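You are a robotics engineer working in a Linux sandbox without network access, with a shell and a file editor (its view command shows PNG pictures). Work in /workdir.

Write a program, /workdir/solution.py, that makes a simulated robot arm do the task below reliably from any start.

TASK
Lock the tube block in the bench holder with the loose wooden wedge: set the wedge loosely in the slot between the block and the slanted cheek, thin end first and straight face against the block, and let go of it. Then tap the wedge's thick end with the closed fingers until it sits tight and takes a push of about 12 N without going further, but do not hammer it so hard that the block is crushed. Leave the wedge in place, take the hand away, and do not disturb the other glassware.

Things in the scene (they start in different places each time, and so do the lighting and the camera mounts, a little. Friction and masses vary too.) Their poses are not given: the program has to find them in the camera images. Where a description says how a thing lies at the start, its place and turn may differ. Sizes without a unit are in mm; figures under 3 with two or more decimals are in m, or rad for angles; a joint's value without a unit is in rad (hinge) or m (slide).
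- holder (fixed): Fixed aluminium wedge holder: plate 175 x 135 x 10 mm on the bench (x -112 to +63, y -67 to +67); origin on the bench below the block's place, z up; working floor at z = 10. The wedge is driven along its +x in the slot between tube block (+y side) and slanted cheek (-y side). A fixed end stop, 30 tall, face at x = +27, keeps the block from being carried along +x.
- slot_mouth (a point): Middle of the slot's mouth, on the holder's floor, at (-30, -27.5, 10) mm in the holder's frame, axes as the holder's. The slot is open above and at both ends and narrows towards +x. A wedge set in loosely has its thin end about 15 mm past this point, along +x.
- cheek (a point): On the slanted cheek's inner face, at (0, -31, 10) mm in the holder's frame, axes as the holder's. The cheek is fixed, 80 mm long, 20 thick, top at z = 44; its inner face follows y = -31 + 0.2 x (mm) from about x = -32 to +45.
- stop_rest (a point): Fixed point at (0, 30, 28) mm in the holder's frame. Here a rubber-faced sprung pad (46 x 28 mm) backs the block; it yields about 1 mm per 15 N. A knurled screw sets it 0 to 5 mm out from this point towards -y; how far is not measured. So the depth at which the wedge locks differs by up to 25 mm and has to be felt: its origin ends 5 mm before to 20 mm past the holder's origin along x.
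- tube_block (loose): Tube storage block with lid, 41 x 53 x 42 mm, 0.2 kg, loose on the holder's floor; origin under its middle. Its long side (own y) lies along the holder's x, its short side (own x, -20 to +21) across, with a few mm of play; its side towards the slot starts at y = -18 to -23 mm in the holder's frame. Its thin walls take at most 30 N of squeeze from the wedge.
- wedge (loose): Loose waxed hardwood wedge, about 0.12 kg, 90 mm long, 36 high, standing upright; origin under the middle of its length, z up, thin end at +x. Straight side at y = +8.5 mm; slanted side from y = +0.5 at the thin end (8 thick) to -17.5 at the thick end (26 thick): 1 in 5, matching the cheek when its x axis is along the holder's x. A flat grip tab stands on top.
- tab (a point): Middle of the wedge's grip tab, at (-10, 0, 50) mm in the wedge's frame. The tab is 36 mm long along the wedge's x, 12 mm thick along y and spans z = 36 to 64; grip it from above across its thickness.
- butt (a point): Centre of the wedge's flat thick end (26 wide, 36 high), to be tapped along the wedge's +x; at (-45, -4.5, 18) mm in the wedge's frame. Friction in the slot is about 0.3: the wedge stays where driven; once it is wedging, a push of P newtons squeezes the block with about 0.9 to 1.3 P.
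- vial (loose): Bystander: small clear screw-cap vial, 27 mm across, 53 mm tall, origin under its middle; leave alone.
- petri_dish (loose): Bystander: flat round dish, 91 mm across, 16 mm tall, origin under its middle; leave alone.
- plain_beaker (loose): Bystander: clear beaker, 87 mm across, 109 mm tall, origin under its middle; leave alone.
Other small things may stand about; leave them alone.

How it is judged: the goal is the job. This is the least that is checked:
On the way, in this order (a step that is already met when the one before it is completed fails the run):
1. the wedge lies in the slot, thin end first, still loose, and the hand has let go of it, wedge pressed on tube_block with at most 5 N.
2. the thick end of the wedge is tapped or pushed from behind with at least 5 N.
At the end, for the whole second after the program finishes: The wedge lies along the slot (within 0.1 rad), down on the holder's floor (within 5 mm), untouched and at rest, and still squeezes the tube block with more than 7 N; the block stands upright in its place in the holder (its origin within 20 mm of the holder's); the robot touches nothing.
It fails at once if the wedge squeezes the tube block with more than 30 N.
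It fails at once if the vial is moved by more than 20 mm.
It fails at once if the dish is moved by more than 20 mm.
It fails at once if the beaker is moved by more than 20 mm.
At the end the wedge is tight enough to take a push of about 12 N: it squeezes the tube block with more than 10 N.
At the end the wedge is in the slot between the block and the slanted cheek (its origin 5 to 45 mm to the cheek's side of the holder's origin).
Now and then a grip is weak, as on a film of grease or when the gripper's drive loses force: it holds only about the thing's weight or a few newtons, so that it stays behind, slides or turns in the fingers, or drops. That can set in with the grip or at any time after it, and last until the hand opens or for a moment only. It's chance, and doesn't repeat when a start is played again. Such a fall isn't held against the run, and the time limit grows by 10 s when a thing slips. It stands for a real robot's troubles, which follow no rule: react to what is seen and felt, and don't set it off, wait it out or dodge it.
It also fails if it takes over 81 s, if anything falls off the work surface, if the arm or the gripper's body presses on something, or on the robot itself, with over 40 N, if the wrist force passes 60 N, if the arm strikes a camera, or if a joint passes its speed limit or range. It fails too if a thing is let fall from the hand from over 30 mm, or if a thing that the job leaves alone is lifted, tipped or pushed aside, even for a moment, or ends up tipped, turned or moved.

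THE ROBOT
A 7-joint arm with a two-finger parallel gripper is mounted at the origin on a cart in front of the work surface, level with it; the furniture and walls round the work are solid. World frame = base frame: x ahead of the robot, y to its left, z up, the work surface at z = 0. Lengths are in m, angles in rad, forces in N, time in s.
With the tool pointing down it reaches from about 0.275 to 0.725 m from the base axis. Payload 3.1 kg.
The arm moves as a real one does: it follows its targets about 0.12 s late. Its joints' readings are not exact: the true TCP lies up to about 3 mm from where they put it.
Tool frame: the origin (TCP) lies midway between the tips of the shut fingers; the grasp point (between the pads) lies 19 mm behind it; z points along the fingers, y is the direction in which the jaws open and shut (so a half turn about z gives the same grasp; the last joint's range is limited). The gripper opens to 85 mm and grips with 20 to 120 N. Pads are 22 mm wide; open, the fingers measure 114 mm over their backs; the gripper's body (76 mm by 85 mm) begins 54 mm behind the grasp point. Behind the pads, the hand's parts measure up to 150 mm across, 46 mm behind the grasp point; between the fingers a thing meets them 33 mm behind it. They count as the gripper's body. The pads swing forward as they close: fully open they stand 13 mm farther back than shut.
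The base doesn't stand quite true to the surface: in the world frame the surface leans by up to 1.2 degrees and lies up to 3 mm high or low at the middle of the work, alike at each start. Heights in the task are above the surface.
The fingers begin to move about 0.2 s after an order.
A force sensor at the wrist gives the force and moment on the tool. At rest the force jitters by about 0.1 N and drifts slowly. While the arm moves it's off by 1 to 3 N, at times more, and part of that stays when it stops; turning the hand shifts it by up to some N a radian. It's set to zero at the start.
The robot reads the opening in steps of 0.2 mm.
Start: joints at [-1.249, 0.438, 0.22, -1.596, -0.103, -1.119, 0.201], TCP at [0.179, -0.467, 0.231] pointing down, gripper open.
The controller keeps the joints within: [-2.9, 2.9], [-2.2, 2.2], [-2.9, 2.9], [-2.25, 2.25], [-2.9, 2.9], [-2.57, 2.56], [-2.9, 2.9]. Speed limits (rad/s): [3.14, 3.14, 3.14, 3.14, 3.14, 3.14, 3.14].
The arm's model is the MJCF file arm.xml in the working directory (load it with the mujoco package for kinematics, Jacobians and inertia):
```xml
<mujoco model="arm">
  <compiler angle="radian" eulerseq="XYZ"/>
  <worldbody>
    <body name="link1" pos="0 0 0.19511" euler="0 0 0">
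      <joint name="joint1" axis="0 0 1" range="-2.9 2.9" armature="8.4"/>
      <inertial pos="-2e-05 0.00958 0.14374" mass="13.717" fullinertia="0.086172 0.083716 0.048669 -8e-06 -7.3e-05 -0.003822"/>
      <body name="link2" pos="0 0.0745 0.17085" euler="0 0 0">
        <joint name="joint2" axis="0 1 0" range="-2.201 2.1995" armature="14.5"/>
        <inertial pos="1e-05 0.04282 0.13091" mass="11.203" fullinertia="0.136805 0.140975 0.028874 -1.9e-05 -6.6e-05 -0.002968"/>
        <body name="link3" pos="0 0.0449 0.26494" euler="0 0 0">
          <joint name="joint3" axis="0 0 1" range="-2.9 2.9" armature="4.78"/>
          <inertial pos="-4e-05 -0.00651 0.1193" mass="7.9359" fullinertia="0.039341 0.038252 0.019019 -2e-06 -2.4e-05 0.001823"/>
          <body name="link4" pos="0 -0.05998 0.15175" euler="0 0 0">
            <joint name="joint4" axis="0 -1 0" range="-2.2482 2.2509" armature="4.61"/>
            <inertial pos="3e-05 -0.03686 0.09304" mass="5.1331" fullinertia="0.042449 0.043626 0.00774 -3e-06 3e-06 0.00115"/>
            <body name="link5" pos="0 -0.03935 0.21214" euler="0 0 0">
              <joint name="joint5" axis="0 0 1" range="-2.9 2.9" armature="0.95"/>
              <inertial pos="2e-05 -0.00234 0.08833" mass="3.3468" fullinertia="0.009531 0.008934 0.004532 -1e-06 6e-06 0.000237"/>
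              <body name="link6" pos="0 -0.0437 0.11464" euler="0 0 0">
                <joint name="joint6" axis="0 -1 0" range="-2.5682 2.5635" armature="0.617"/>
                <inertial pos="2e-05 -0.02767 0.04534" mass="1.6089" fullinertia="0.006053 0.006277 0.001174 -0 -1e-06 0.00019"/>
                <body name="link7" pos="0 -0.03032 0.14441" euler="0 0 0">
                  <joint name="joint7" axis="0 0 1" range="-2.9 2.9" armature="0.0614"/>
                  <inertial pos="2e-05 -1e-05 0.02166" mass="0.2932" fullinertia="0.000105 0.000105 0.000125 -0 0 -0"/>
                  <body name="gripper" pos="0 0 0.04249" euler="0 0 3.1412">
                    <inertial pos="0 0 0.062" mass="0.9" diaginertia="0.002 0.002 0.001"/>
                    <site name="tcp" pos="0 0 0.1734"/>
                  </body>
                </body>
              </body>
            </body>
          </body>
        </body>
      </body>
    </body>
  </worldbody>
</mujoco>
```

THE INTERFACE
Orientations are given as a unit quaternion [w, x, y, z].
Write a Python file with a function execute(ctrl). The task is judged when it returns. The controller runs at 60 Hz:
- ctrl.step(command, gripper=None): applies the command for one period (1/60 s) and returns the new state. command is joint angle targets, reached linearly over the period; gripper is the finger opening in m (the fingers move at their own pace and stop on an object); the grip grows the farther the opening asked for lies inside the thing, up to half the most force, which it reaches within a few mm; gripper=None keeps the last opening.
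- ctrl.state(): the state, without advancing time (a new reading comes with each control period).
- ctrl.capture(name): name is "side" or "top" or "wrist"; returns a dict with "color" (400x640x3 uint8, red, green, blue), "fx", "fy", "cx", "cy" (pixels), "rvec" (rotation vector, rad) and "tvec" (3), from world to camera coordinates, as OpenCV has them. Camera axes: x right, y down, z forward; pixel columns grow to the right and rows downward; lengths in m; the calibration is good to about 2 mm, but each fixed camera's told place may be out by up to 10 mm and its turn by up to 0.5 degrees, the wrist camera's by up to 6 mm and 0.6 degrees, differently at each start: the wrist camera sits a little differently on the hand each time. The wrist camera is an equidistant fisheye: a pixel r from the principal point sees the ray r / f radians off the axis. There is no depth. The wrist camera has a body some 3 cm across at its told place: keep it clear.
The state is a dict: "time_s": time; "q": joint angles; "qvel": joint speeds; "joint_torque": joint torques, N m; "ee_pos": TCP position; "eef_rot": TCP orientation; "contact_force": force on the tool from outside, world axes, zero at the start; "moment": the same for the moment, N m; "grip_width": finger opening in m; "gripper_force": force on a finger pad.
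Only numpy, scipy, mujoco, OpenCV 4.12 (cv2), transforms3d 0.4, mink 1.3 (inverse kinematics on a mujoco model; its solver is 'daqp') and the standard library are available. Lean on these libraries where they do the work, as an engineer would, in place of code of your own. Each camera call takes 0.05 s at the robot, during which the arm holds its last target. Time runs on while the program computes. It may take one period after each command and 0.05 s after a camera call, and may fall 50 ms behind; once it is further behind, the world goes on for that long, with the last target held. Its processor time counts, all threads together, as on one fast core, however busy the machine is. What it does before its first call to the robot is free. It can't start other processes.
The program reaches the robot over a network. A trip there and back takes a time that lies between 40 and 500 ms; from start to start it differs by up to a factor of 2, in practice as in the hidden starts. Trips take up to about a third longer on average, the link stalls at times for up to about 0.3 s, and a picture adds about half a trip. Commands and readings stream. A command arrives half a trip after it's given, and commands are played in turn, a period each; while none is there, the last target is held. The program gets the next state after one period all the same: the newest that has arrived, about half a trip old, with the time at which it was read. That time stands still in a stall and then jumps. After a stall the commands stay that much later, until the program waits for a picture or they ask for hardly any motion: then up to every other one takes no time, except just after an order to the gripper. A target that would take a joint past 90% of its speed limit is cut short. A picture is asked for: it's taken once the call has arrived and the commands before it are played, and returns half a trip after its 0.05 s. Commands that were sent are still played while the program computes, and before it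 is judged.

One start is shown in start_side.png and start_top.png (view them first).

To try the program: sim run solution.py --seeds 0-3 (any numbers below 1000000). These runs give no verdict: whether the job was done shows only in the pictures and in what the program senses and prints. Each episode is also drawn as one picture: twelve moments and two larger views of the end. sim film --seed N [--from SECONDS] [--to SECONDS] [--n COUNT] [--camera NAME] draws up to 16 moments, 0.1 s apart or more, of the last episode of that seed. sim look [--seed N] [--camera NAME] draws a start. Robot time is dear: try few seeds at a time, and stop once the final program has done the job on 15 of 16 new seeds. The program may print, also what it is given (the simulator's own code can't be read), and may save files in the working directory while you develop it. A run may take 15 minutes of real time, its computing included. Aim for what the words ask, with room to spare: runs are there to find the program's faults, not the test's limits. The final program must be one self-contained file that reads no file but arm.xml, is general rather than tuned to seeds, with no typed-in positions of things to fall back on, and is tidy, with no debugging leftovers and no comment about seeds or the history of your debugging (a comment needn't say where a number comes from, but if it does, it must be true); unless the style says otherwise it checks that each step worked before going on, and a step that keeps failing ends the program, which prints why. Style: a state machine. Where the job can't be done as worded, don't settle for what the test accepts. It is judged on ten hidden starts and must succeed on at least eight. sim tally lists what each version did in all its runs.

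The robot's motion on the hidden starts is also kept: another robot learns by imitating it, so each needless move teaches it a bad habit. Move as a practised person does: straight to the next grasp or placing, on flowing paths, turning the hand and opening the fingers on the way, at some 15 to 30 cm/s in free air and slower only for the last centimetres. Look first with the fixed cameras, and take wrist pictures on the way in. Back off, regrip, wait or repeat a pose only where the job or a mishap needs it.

View /workdir/start_side.png

View /workdir/start_top.png

```bash
cd /workdir; ls -la; cat arm.xml | head -5; sim --help; nproc; python -V
```

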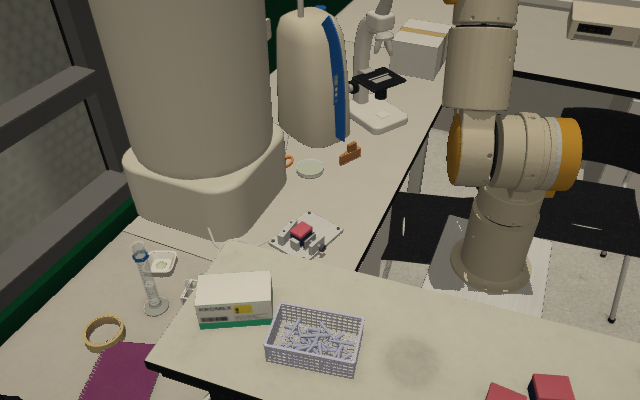

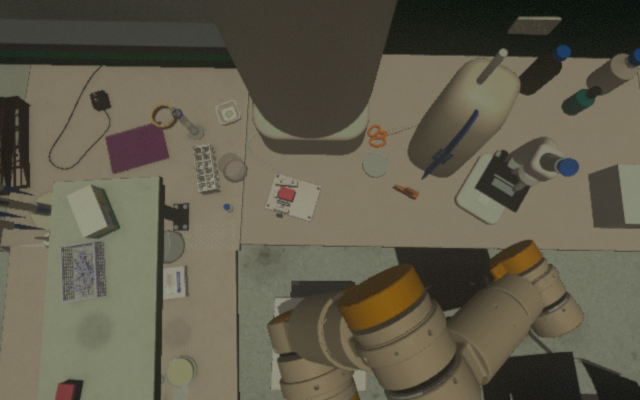

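```text
total 648
drwxr-xr-x  3 agent agent   4096 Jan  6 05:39 .
drwxr-xr-x 23 root  root    4096 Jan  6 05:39 ..
-rw-r--r--  1 agent agent   2438 Jan  1  1970 arm.xml
drwxr-xr-x  2 agent agent   4096 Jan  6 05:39 pics
-rw-r--r--  1 agent agent 289927 Jan  1  1970 start_side.png
-rw-r--r--  1 agent agent 353289 Jan  1  1970 start_top.png
<mujoco model="arm">
  <compiler angle="radian" eulerseq="XYZ"/>
  <worldbody>
    <body name="link1" pos="0 0 0.19511" euler="0 0 0">
      <joint name="joint1" axis="0 0 1" range="-2.9 2.9" armature="8.4"/>
usage: sim [-h] {run,look,film,tally} ...

positional arguments:
  {run,look,film,tally}

options:
  -h, --help            show this help message and exit
4
Python 3.13.15
```

```bash
cd /workdir; sim run --help; sim look --help; sim film --help; sim tally --help; ls pics; for s in 0 1 2 3; do sim look --seed $s; done; sim look --seed 0 --camera wrist; ls pics
```

```text
usage: sim run [-h] [--seeds SEEDS] [--film] program

positional arguments:
  program

options:
  -h, --help     show this help message and exit
  --seeds SEEDS
  --film
usage: sim look [-h] [--seed SEED] [--camera CAMERA]

options:
  -h, --help       show this help message and exit
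  --seed SEED
  --camera CAMERA
usage: sim film [-h] [--seed SEED] [--from START] [--to STOP] [--n N]
                [--camera CAMERA]

options:
  -h, --help       show this help message and exit
  --seed SEED
  --from START
  --to STOP
  --n N
  --camera CAMERA
usage: sim tally [-h] [program]

positional arguments:
  program

options:
  -h, --help  show this help message and exit
picture: /workdir/pics/look_1.png
picture: /workdir/pics/look_2.png
picture: /workdir/pics/look_3.png
picture: /workdir/pics/look_4.png
picture: /workdir/pics/look_5.png
look_1.png
look_2.png
look_3.png
look_4.png
look_5.png
```

View /workdir/pics/look_1.png

View /workdir/pics/look_2.png

View /workdir/pics/look_5.png

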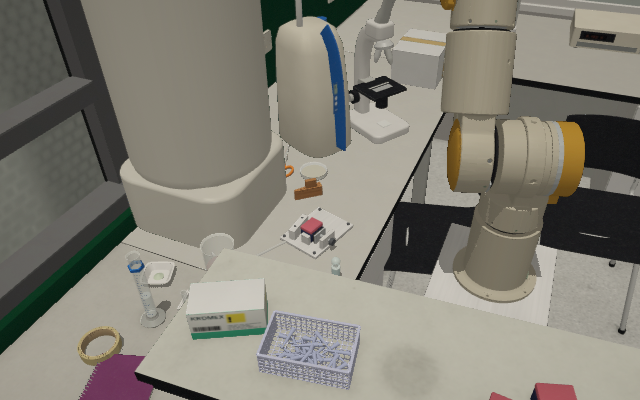

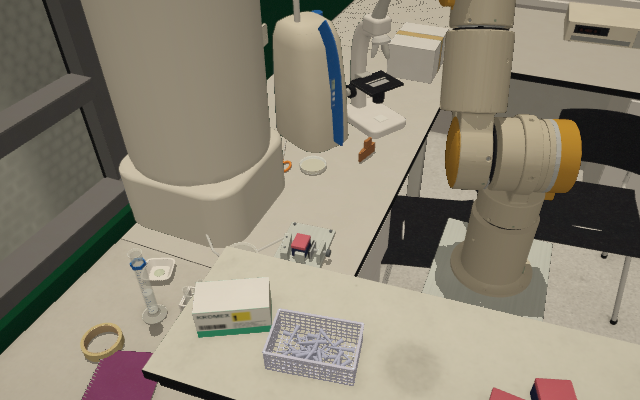

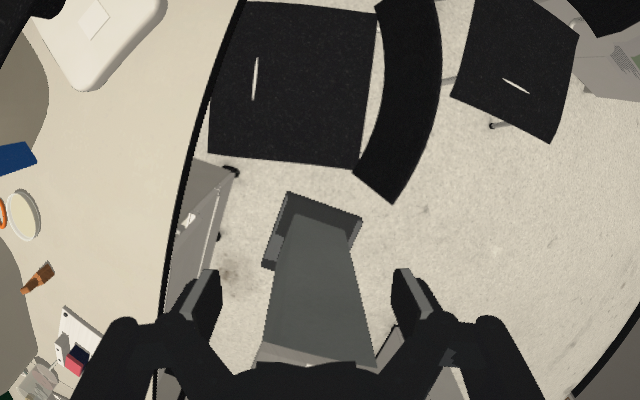

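```bash
cd /workdir; mkdir -p data; cat > probe0.py <<'E'
import pickle, time, os, numpy as np
def execute(ctrl):
    s=ctrl.state()
    d={'state':s}
    for n in ('top','side','wrist'):
        d[n]=ctrl.capture(n)
        print(n,{k:np.round(v,4) for k,v in d[n].items() if k!='color'}, ctrl.state()['time_s'])
    print(s)
    k=len([f for f in os.listdir('data') if f.startswith('p0_')])
    pickle.dump(d,open('data/p0_%d_%d.pkl'%(k,os.getpid()),'wb'))
E
time sim run probe0.py --seeds 0-7; ls data pics
```

```text
seed 0: ran (1.71 s)
  peaks (forces smoothed over 0.04 s; joint_speed as a share of its limit): {'wrist_N': 0.29, 'joint_speed': 0.0}
  printed:
    top {'fx': np.float64(378.6575), 'fy': np.float64(378.6575), 'cx': np.float64(329.7474), 'cy': np.float64(193.1956), 'rvec': array([ 2.1325, -2.1311,  0.202 ]), 'tvec': array([0.0023, 0.5163, 1.2824])} 0.1167
    side {'fx': np.float64(528.2717), 'fy': np.float64(528.2717), 'cx': np.float64(327.4294), 'cy': np.float64(201.4761), 'rvec': array([ 0.5434, -2.6272,  1.2612]), 'tvec': array([0.4402, 0.1757, 1.4094])} 0.25
    wrist {'fx': np.float64(309.7069), 'fy': np.float64(309.7069), 'cx': np.float64(309.5757), 'cy': np.float64(204.2138), 'rvec': array([-0.5532,  2.9929,  0.4968]), 'tvec': array([-0.0023,  0.4297,  0.537 ])} 0.3833
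    {'time_s': 0.0, 'q': array([-1.24872134,  0.44523163,  0.22056338, -1.59596508, -0.10172441,
           -1.1193592 ,  0.20130355]), 'qvel': array([-7.29830277e-03, -2.77718993e-03, -6.60867694e-03,  2.20164625e-03,
           -2.18316040e-03,  1.66028285e-04,  3.28050678e-05]), 'joint_torque': array([ 6.20893267e-01, -6.30291494e+01, -3.26070042e+00,  3.08411822e+01,
           -1.79959769e+00, -1.29354596e-01,  6.08009236e-03]), 'ee_pos': array([ 0.17918605, -0.46554418,  0.22744123]), 'eef_rot': array([-0.00289339,  0.82397694, -0.56660934, -0.00273659]), 'contact_force': array([0., 0., 0.]), 'moment': array([-0.00176151, -0.00113941, -0.00264959]), 'gripper_force': 0.0, 'grip_width': 0.085376}
seed 1: ran (1.72 s)
  peaks (forces smoothed over 0.04 s; joint_speed as a share of its limit): {'wrist_N': 0.29, 'joint_speed': 0.0}
  printed:
    top {'fx': np.float64(378.6575), 'fy': np.float64(378.6575), 'cx': np.float64(329.7474), 'cy': np.float64(193.1956), 'rvec': array([ 2.1256, -2.1647,  0.1779]), 'tvec': array([-5.0000e-04,  4.7890e-01,  1.2877e+00])} 0.1167
    side {'fx': np.float64(528.2717), 'fy': np.float64(528.2717), 'cx': np.float64(327.4294), 'cy': np.float64(201.4761), 'rvec': array([ 0.5275, -2.6488,  1.2551]), 'tvec': array([0.4362, 0.1768, 1.4314])} 0.2583
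    wrist {'fx': np.float64(309.7069), 'fy': np.float64(309.7069), 'cx': np.float64(309.5757), 'cy': np.float64(204.2138), 'rvec': array([-0.5531,  2.9929,  0.4968]), 'tvec': array([-0.0023,  0.4297,  0.537 ])} 0.4
    {'time_s': 0.0, 'q': array([-1.24871877,  0.44523398,  0.2205598 , -1.59596764, -0.10172369,
           -1.11935241,  0.20129847]), 'qvel': array([-0.00718565, -0.0024911 , -0.00513897,  0.00286807, -0.00208646,
           -0.0004187 ,  0.0002535 ]), 'joint_torque': array([ 6.21780735e-01, -6.30225458e+01, -3.25752582e+00,  3.08490431e+01,
           -1.79371528e+00, -1.26818349e-01,  5.97669767e-03]), 'ee_pos': array([ 0.17918624, -0.46554447,  0.2274394 ]), 'eef_rot': array([-0.00289301,  0.82397816, -0.56660757, -0.00273588]), 'contact_force': array([0., 0., 0.]), 'moment': array([ 0.00261464, -0.00598218,  0.00176989]), 'gripper_force': 0.0, 'grip_width': 0.085376}
seed 2: ran (1.7 s)
  peaks (forces smoothed over 0.04 s; joint_speed as a share of its limit): {'wrist_N': 0.29, 'joint_speed': 0.0}
  printed:
    top {'fx': np.float64(378.6575), 'fy': np.float64(378.6575), 'cx': np.float64(329.7474), 'cy': np.float64(193.1956), 'rvec': array([ 2.0975, -2.161 ,  0.19  ]), 'tvec': array([0.0066, 0.5024, 1.3118])} 0.1083
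    side {'fx': np.float64(528.2717), 'fy': np.float64(528.2717), 'cx': np.float64(327.4294), 'cy': np.float64(201.4761), 'rvec': array([ 0.54  , -2.6258,  1.2363]), 'tvec': array([0.4823, 0.1745, 1.4119])} 0.2417
    wrist {'fx': np.float64(309.7069), 'fy': np.float64(309.7069), 'cx': np.float64(309.5757), 'cy': np.float64(204.2138), 'rvec': array([-0.5533,  2.9929,  0.4969]), 'tvec': array([-0.0023,  0.4297,  0.537 ])} 0.375
    {'time_s': 0.0, 'q': array([-1.24871531,  0.44523407,  0.22056145, -1.59596532, -0.10172648,
           -1.11935035,  0.20130018]), 'qvel': array([-6.04775760e-03, -2.18374910e-03, -5.50904658e-03,  1.64004547e-03,
           -2.18155850e-03, -8.11764114e-04,  1.53790205e-05]), 'joint_torque': array([ 6.20774136e-01, -6.30286072e+01, -3.26739543e+00,  3.08411102e+01,
           -1.79778856e+00, -1.28906419e-01, -1.06275027e-03]), 'ee_pos': array([ 0.17918889, -0.46554594,  0.22744014]), 'eef_rot': array([-0.00289126,  0.82397937, -0.56660582, -0.00273421]), 'contact_force': array([0., 0., 0.]), 'moment': array([ 0.00065849,  0.00343538, -0.00187104]), 'gripper_force': 0.0, 'grip_width': 0.085376}
seed 3: ran (1.89 s)
  peaks (forces smoothed over 0.04 s; joint_speed as a share of its limit): {'wrist_N': 0.29, 'joint_speed': 0.0}
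  printed:
    top {'fx': np.float64(378.6575), 'fy': np.float64(378.6575), 'cx': np.float64(329.7474), 'cy': np.float64(193.1956), 'rvec': array([ 2.1269, -2.1521,  0.1805]), 'tvec': array([-0.0069,  0.497 ,  1.3106])} 0.15
    side {'fx': np.float64(528.2717), 'fy': np.float64(528.2717), 'cx': np.float64(327.4294), 'cy': np.float64(201.4761), 'rvec': array([ 0.6252, -2.625 ,  1.2563]), 'tvec': array([0.4499, 0.1985, 1.4167])} 0.3417
    wrist {'fx': np.float64(309.7069), 'fy': np.float64(309.7069), 'cx': np.float64(309.5757), 'cy': np.float64(204.2138), 'rvec': array([-0.5532,  2.9933,  0.4959]), 'tvec': array([-0.0022,  0.4302,  0.537 ])} 0.5417
    {'time_s': 0.0, 'q': array([-1.2487178 ,  0.44523361,  0.22055889, -1.59596561, -0.10172023,
           -1.11935376,  0.20130099]), 'qvel': array([-6.44986352e-03, -2.03171369e-03, -6.12271753e-03,  1.81940447e-03,
           -2.55477215e-03, -1.47214762e-03, -8.50790092e-05]), 'joint_torque': array([ 6.27478516e-01, -6.30257872e+01, -3.26394776e+00,  3.08350795e+01,
           -1.79796024e+00, -1.25073521e-01,  7.35489823e-03]), 'ee_pos': array([ 0.17918732, -0.46554421,  0.22743999]), 'eef_rot': array([-0.002894  ,  0.823977  , -0.56660925, -0.00273496]), 'contact_force': array([0., 0., 0.]), 'moment': array([-0.00174016, -0.00241913, -0.00369928]), 'gripper_force': 0.0, 'grip_width': 0.085376}
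seed 4: ran (1.82 s)
  peaks (forces smoothed over 0.04 s; joint_speed as a share of its limit): {'wrist_N': 0.29, 'joint_speed': 0.0}
  printed:
    top {'fx': np.float64(378.6575), 'fy': np.float64(378.6575), 'cx': np.float64(329.7474), 'cy': np.float64(193.1956), 'rvec': array([ 2.0957, -2.1685,  0.2085]), 'tvec': array([-6.0000e-04,  5.1440e-01,  1.2691e+00])} 0.1333
    side {'fx': np.float64(528.2717), 'fy': np.float64(528.2717), 'cx': np.float64(327.4294), 'cy': np.float64(201.4761), 'rvec': array([ 0.6093, -2.624 ,  1.2698]), 'tvec': array([0.4482, 0.2136, 1.423 ])} 0.3083
    wrist {'fx': np.float64(309.7069), 'fy': np.float64(309.7069), 'cx': np.float64(309.5757), 'cy': np.float64(204.2138), 'rvec': array([-0.553 ,  2.9932,  0.4961]), 'tvec': array([-0.0022,  0.4301,  0.537 ])} 0.4833
    {'time_s': 0.0, 'q': array([-1.24871816,  0.44523409,  0.22056073, -1.59596355, -0.10172315,
           -1.11935394,  0.20129542]), 'qvel': array([-6.75069076e-03, -2.80023825e-03, -6.32435110e-03,  2.38332513e-03,
           -2.25932396e-03, -1.15774387e-03, -8.70763310e-05]), 'joint_torque': array([ 6.23143954e-01, -6.30339515e+01, -3.26636094e+00,  3.08423212e+01,
           -1.80096430e+00, -1.20212907e-01, -2.66247270e-03]), 'ee_pos': array([ 0.17918775, -0.46554552,  0.22744047]), 'eef_rot': array([-0.00289285,  0.82397927, -0.56660597, -0.00273457]), 'contact_force': array([0., 0., 0.]), 'moment': array([ 0.0068711 , -0.00493511,  0.00737878]), 'gripper_force': 0.0, 'grip_width': 0.085376}
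seed 5: ran (1.72 s)
  peaks (forces smoothed over 0.04 s; joint_speed as a share of its limit): {'wrist_N': 0.29, 'joint_speed': 0.0}
  printed:
    top {'fx': np.float64(378.6575), 'fy': np.float64(378.6575), 'cx': np.float64(329.7474), 'cy': np.float64(193.1956), 'rvec': array([ 2.1046, -2.1503,  0.2113]), 'tvec': array([-0.0024,  0.5044,  1.3012])} 0.1167
    side {'fx': np.float64(528.2717), 'fy': np.float64(528.2717), 'cx': np.float64(327.4294), 'cy': np.float64(201.4761), 'rvec': array([ 0.5243, -2.6457,  1.2312]), 'tvec': array([0.4603, 0.1568, 1.4095])} 0.25
    wrist {'fx': np.float64(309.7069), 'fy': np.float64(309.7069), 'cx': np.float64(309.5757), 'cy': np.float64(204.2138), 'rvec': array([-0.5532,  2.9929,  0.4968]), 'tvec': array([-0.0023,  0.4297,  0.537 ])} 0.3917
    {'time_s': 0.0, 'q': array([-1.24871761,  0.44523136,  0.22056006, -1.59596953, -0.10172266,
           -1.11935717,  0.20129464]), 'qvel': array([-0.0069058 , -0.003141  , -0.00573644,  0.00218964, -0.00221522,
           -0.00197501, -0.00053371]), 'joint_torque': array([ 6.25898301e-01, -6.30355554e+01, -3.26030863e+00,  3.08320399e+01,
           -1.80215594e+00, -1.30546413e-01,  8.77492363e-03]), 'ee_pos': array([ 0.17918595, -0.4655421 ,  0.22744008]), 'eef_rot': array([-0.00289403,  0.82397956, -0.56660552, -0.00273765]), 'contact_force': array([0., 0., 0.]), 'moment': array([-0.00058069,  0.00155432,  0.00249158]), 'gripper_force': 0.0, 'grip_width': 0.085376}
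seed 6: ran (1.68 s)
  peaks (forces smoothed over 0.04 s; joint_speed as a share of its limit): {'wrist_N': 0.29, 'joint_speed': 0.0}
  printed:
    top {'fx': np.float64(378.6575), 'fy': np.float64(378.6575), 'cx': np.float64(329.7474), 'cy': np.float64(193.1956), 'rvec': array([ 2.1617, -2.1064,  0.1916]), 'tvec': array([-0.033 ,  0.4906,  1.3113])} 0.1
    side {'fx': np.float64(528.2717), 'fy': np.float64(528.2717), 'cx': np.float64(327.4294), 'cy': np.float64(201.4761), 'rvec': array([ 0.5767, -2.6348,  1.2323]), 'tvec': array([0.4546, 0.1753, 1.424 ])} 0.2333
    wrist {'fx': np.float64(309.7069), 'fy': np.float64(309.7069), 'cx': np.float64(309.5757), 'cy': np.float64(204.2138), 'rvec': array([-0.5533,  2.9929,  0.4969]), 'tvec': array([-0.0023,  0.4297,  0.5369])} 0.3583
    {'time_s': 0.0, 'q': array([-1.24872157,  0.44523094,  0.22055997, -1.59596671, -0.10172733,
           -1.11935079,  0.20129909]), 'qvel': array([-6.47718105e-03, -2.86054362e-03, -6.21652077e-03,  2.44030512e-03,
           -2.39798326e-03, -1.20480815e-03, -1.41241460e-05]), 'joint_torque': array([ 6.28744131e-01, -6.30228880e+01, -3.26041860e+00,  3.08423669e+01,
           -1.80507391e+00, -1.25521499e-01,  1.36618958e-03]), 'ee_pos': array([ 0.17918474, -0.465547  ,  0.22744141]), 'eef_rot': array([-0.00289011,  0.82397768, -0.56660829, -0.00273412]), 'contact_force': array([0., 0., 0.]), 'moment': array([0.0030229 , 0.00110007, 0.00140204]), 'gripper_force': 0.0, 'grip_width': 0.085376}
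seed 7: ran (1.76 s)
  peaks (forces smoothed over 0.04 s; joint_speed as a share of its limit): {'wrist_N': 0.29, 'joint_speed': 0.0}
  printed:
    top {'fx': np.float64(378.6575), 'fy': np.float64(378.6575), 'cx': np.float64(329.7474), 'cy': np.float64(193.1956), 'rvec': array([ 2.1377, -2.1612,  0.2158]), 'tvec': array([-0.0271,  0.4936,  1.2796])} 0.1167
    side {'fx': np.float64(528.2717), 'fy': np.float64(528.2717), 'cx': np.float64(327.4294), 'cy': np.float64(201.4761), 'rvec': array([ 0.6105, -2.6187,  1.2663]), 'tvec': array([0.4431, 0.2026, 1.3896])} 0.275
    wrist {'fx': np.float64(309.7069), 'fy': np.float64(309.7069), 'cx': np.float64(309.5757), 'cy': np.float64(204.2138), 'rvec': array([-0.553 ,  2.993 ,  0.4966]), 'tvec': array([-0.0023,  0.4298,  0.537 ])} 0.425
    {'time_s': 0.0, 'q': array([-1.24872063,  0.44523418,  0.22055942, -1.59597051, -0.10172313,
           -1.11935633,  0.20129895]), 'qvel': array([-0.00649309, -0.00239053, -0.00533853,  0.00176016, -0.0022709 ,
           -0.00070206, -0.00037555]), 'joint_torque': array([ 6.34443209e-01, -6.30331861e+01, -3.27140141e+00,  3.08484778e+01,
           -1.80144984e+00, -1.36454144e-01,  6.56544334e-03]), 'ee_pos': array([ 0.17918391, -0.46554223,  0.22743845]), 'eef_rot': array([-0.00289462,  0.8239774 , -0.56660865, -0.002739  ]), 'contact_force': array([0., 0., 0.]), 'moment': array([-0.00368997,  0.00247112,  0.00669442]), 'gripper_force': 0.0, 'grip_width': 0.085376}
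8 run
data:
p0_0_984.pkl
p0_1_981.pkl
p0_2_988.pkl
p0_3_985.pkl
p0_4_1021.pkl
p0_5_1015.pkl
p0_6_1018.pkl
p0_7_1024.pkl

pics:
look_1.png
look_2.png
look_3.png
look_4.png
look_5.png

real	0m17.980s
user	0m0.044s
sys	0m0.008s
```

```bash
cd /workdir; cat > v0.py <<'E'
import pickle,glob,numpy as np,cv2
from scipy.spatial.transform import Rotation as R
fs=sorted(glob.glob('data/p0_*'))
def proj(c,P):
    p=R.from_rotvec(c['rvec']).apply(P)+c['tvec']
    return np.stack([p[...,0]/p[...,2]*c['fx']+c['cx'],p[...,1]/p[...,2]*c['fy']+c['cy']],-1)
def ortho(c,z,res=0.002):
    xs=np.arange(0.75,0.25,-res); ys=np.arange(0.35,-0.45,-res)
    X,Y=np.meshgrid(xs,ys,indexing='ij')
    uv=proj(c,np.stack([X,Y,X*0+z],-1).reshape(-1,3)).reshape(*X.shape,2).astype('f4')
    return cv2.remap(c['color'],uv[...,0],uv[...,1],cv2.INTER_CUBIC)
ims=[]
for f in fs:
    d=pickle.load(open(f,'rb'))
    ims.append(ortho(d['top'],0.01,0.0013))
    for n in ('top','side','wrist'):
        c=d[n];Rm=R.from_rotvec(c['rvec']);C=-Rm.inv().apply(c['tvec'])
        if n=='wrist':
            s=d['state'];T=R.from_quat(s['eef_rot'],scalar_first=True)
            print(T.inv().apply(C-s['ee_pos']).round(4),(T.inv()*Rm.inv()).as_matrix().round(3).tolist())
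        else: print(n,C.round(3))
cv2.imwrite('pics/a.png',np.vstack([np.hstack(ims[i:i+3]) for i in (0,3)]+[np.hstack(ims[5:8])])[...,::-1])
E
python v0.py
```

View /workdir/pics/a.png

```text
top [0.274 0.006 1.346]
side [0.027 1.088 1.042]
[ 0.0801  0.0039 -0.1427] [[-0.001, -0.949, -0.315], [1.0, -0.001, -0.0], [0.0, -0.315, 0.949]]
top [0.279 0.015 1.354]
side [0.009 1.083 1.019]
[ 0.0801  0.0038 -0.1427] [[-0.001, -0.949, -0.315], [1.0, -0.001, -0.0], [0.0, -0.315, 0.949]]
top [ 0.279 -0.003  1.374]
side [0.009 1.084 1.036]
[ 0.0803  0.0038 -0.143 ] [[-0.001, -0.949, -0.315], [1.0, -0.001, -0.0], [0.0, -0.315, 0.949]]
top [ 0.264 -0.003  1.38 ]
side [0.033 1.085 1.038]
[ 0.0801  0.0038 -0.1427] [[-0.001, -0.949, -0.315], [1.0, -0.001, -0.0], [0.0, -0.315, 0.949]]
top [ 0.259 -0.014  1.376]
side [0.011 1.082 1.046]
[ 0.0801  0.0038 -0.1427] [[-0.001, -0.949, -0.315], [1.0, -0.001, -0.0], [0.0, -0.315, 0.949]]
top [0.277 0.004 1.341]
side [0.016 1.088 1.043]
[ 0.0803  0.0039 -0.1429] [[-0.001, -0.949, -0.315], [1.0, -0.001, -0.0], [0.0, -0.315, 0.949]]
top [0.253 0.003 1.372]
side [0.036 1.077 1.031]
[ 0.0801  0.0039 -0.1427] [[-0.001, -0.949, -0.315], [1.0, -0.001, -0.0], [0.0, -0.315, 0.949]]
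top [0.274 0.013 1.344]
side [0.01  1.066 1.016]
[ 0.0801  0.0039 -0.1428] [[-0.001, -0.949, -0.315], [1.0, -0.001, -0.0], [0.0, -0.315, 0.949]]
```

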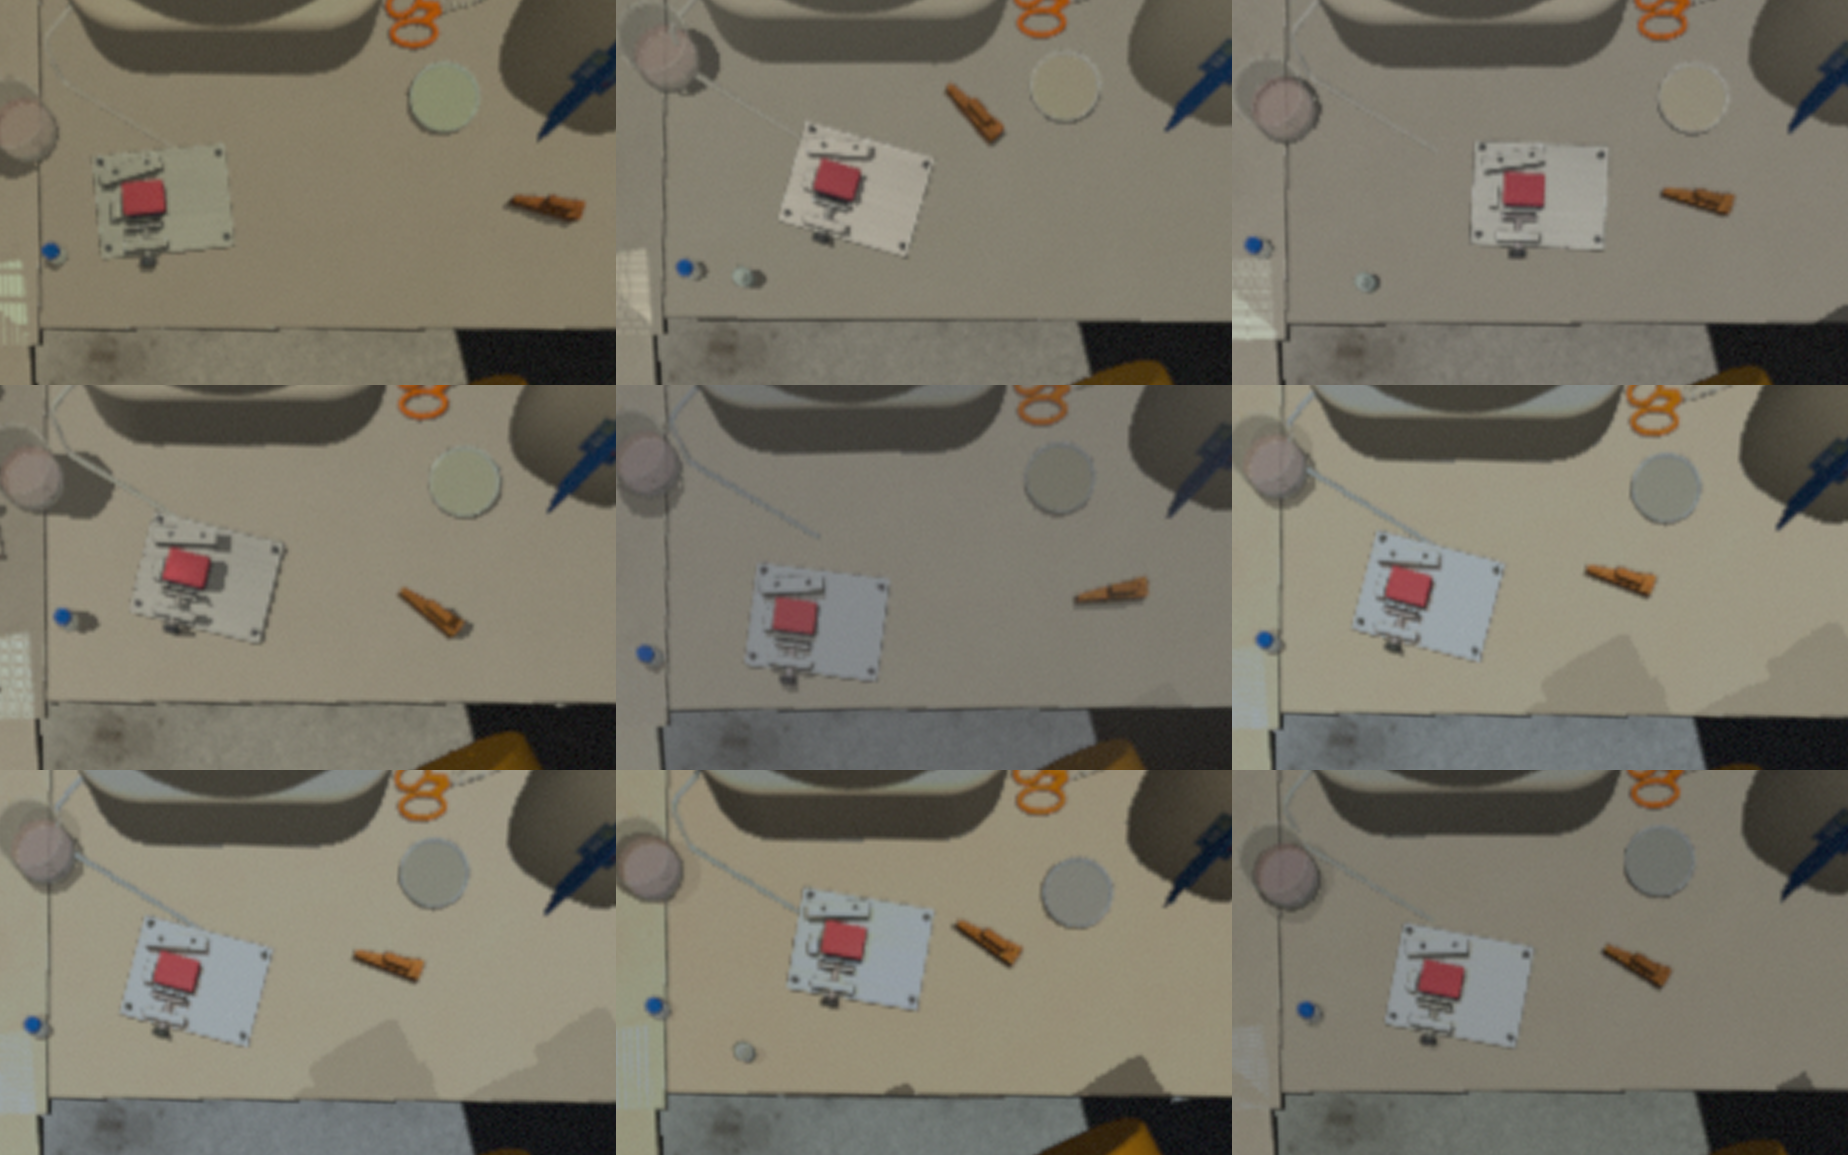

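```bash
cd /workdir; cat > probe1.py <<'E'
import pickle, time, os, numpy as np, cv2, mujoco, mink
from scipy.spatial.transform import Rotation as R
def back(c,uv,z):
    Rm=R.from_rotvec(c['rvec']).inv();C=-Rm.apply(c['tvec'])
    d=Rm.apply([(uv[0]-c['cx'])/c['fx'],(uv[1]-c['cy'])/c['fy'],1])
    return C+d*(z-C[2])/d[2]
def blobs(c,mask,z):
    n,l,st,ce=cv2.connectedComponentsWithStats(mask.astype('u1'))
    o=[(st[i,4],back(c,ce[i],z)) for i in range(1,n)]
    o=[(a,p) for a,p in o if .35<p[0]<.64 and -.42<p[1]<.3]
    return max(o,key=lambda t:t[0])[1]
def execute(ctrl):
    m=mujoco.MjModel.from_xml_path('arm.xml');cfg=mink.Configuration(m)
    task=mink.FrameTask('tcp','site',1,0.5,lm_damping=1e-3);post=mink.PostureTask(m,[0,0,.01,0,0,0,0]);post.set_target(np.zeros(7))
    s=ctrl.state();cfg.update(s['q']);log=[];pics=[]
    top=ctrl.capture('top');side=ctrl.capture('side');hsv=cv2.cvtColor(top['color'],cv2.COLOR_RGB2HSV).astype(int)
    H=blobs(top,((hsv[...,0]<5)|(hsv[...,0]>170))&(hsv[...,1]>130),.05)
    W=blobs(top,(hsv[...,0]>6)&(hsv[...,0]<20)&(hsv[...,1]>150),.03)
    print(H,W)
    cur=[np.array(s['ee_pos']),np.radians(-69.03),0.]
    def move(p,yaw,T,g=None,tilt=0.):
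        p=np.array(p);yaw=np.radians(yaw);n=int(T*60)
        for i in range(1,n+25):
            u=min(i/n,1);u=u**3*(10-15*u+6*u*u)
            r=R.from_euler('ZYX',[cur[1]+(yaw-cur[1])*u,cur[2]+(tilt-cur[2])*u,np.pi])
            P=cur[0]+(p-cur[0])*u
            task.set_target(mink.SE3.from_rotation_and_translation(mink.SO3.from_matrix(r.as_matrix()),P))
            for k in range(2): cfg.integrate_inplace(mink.solve_ik(cfg,[task,post],1/60,'daqp',1e-5),1/60)
            st=ctrl.step(cfg.q.copy(),g);log.append((cfg.q.copy(),P,st))
        cur[:]=[p,yaw,tilt]
        pics.append((ctrl.capture('wrist'),ctrl.state()))
        print(np.round(p,4),st['ee_pos'].round(4),(st['q']-cfg.q).round(4),st['contact_force'].round(2),st['grip_width'],st['q'].round(2))
    move([W[0],W[1]-.02,.17],90,2.5)
    move([W[0],W[1],.10],90,1)
    move([W[0],W[1],.11],20,1.3,.045)
    move([H[0],H[1]-.13,.13],90,1.6,.012)
    move([H[0]+.025,H[1]-.07,.10],90,1,0.)
    move([H[0]-.03,H[1],.13],0,1.6,.085)
    move([H[0],H[1]+.02,.14],-70,1.4)
    move([H[0]-.03,H[1]-.02,.16],45,1.8,tilt=.3)
    move([H[0]-.03,H[1]-.02,.14],150,1.8,tilt=0)
    pickle.dump(dict(top=top,side=side,pics=pics,log=log),open('data/p1_%.0f_%.0f.pkl'%(H[0]*1e3,H[1]*1e3),'wb'))
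E
sim run probe1.py --seeds 0; ls data pics
```

```text
seed 0: stopped at 2.68 s: the arm or the gripper's body pressed on something with over 40 N (arm wrist1 on water_tank_c0) (2.68 s)
  peaks (forces smoothed over 0.04 s; joint_speed as a share of its limit): {'wrist_N': 2.49, 'joint_speed': 0.5}
  printed:
    [0.50886337 0.06142068 0.05      ] [ 0.59653919 -0.11688243  0.03      ]
seed 0 drawn, picture: /workdir/pics/film_9_0.png
1 run
data:
p0_0_984.pkl
p0_1_981.pkl
p0_2_988.pkl
p0_3_985.pkl
p0_4_1021.pkl
p0_5_1015.pkl
p0_6_1018.pkl
p0_7_1024.pkl

pics:
a.png
film_9_0.png
look_1.png
look_2.png
look_3.png
look_4.png
look_5.png
```

View /workdir/pics/film_9_0.png

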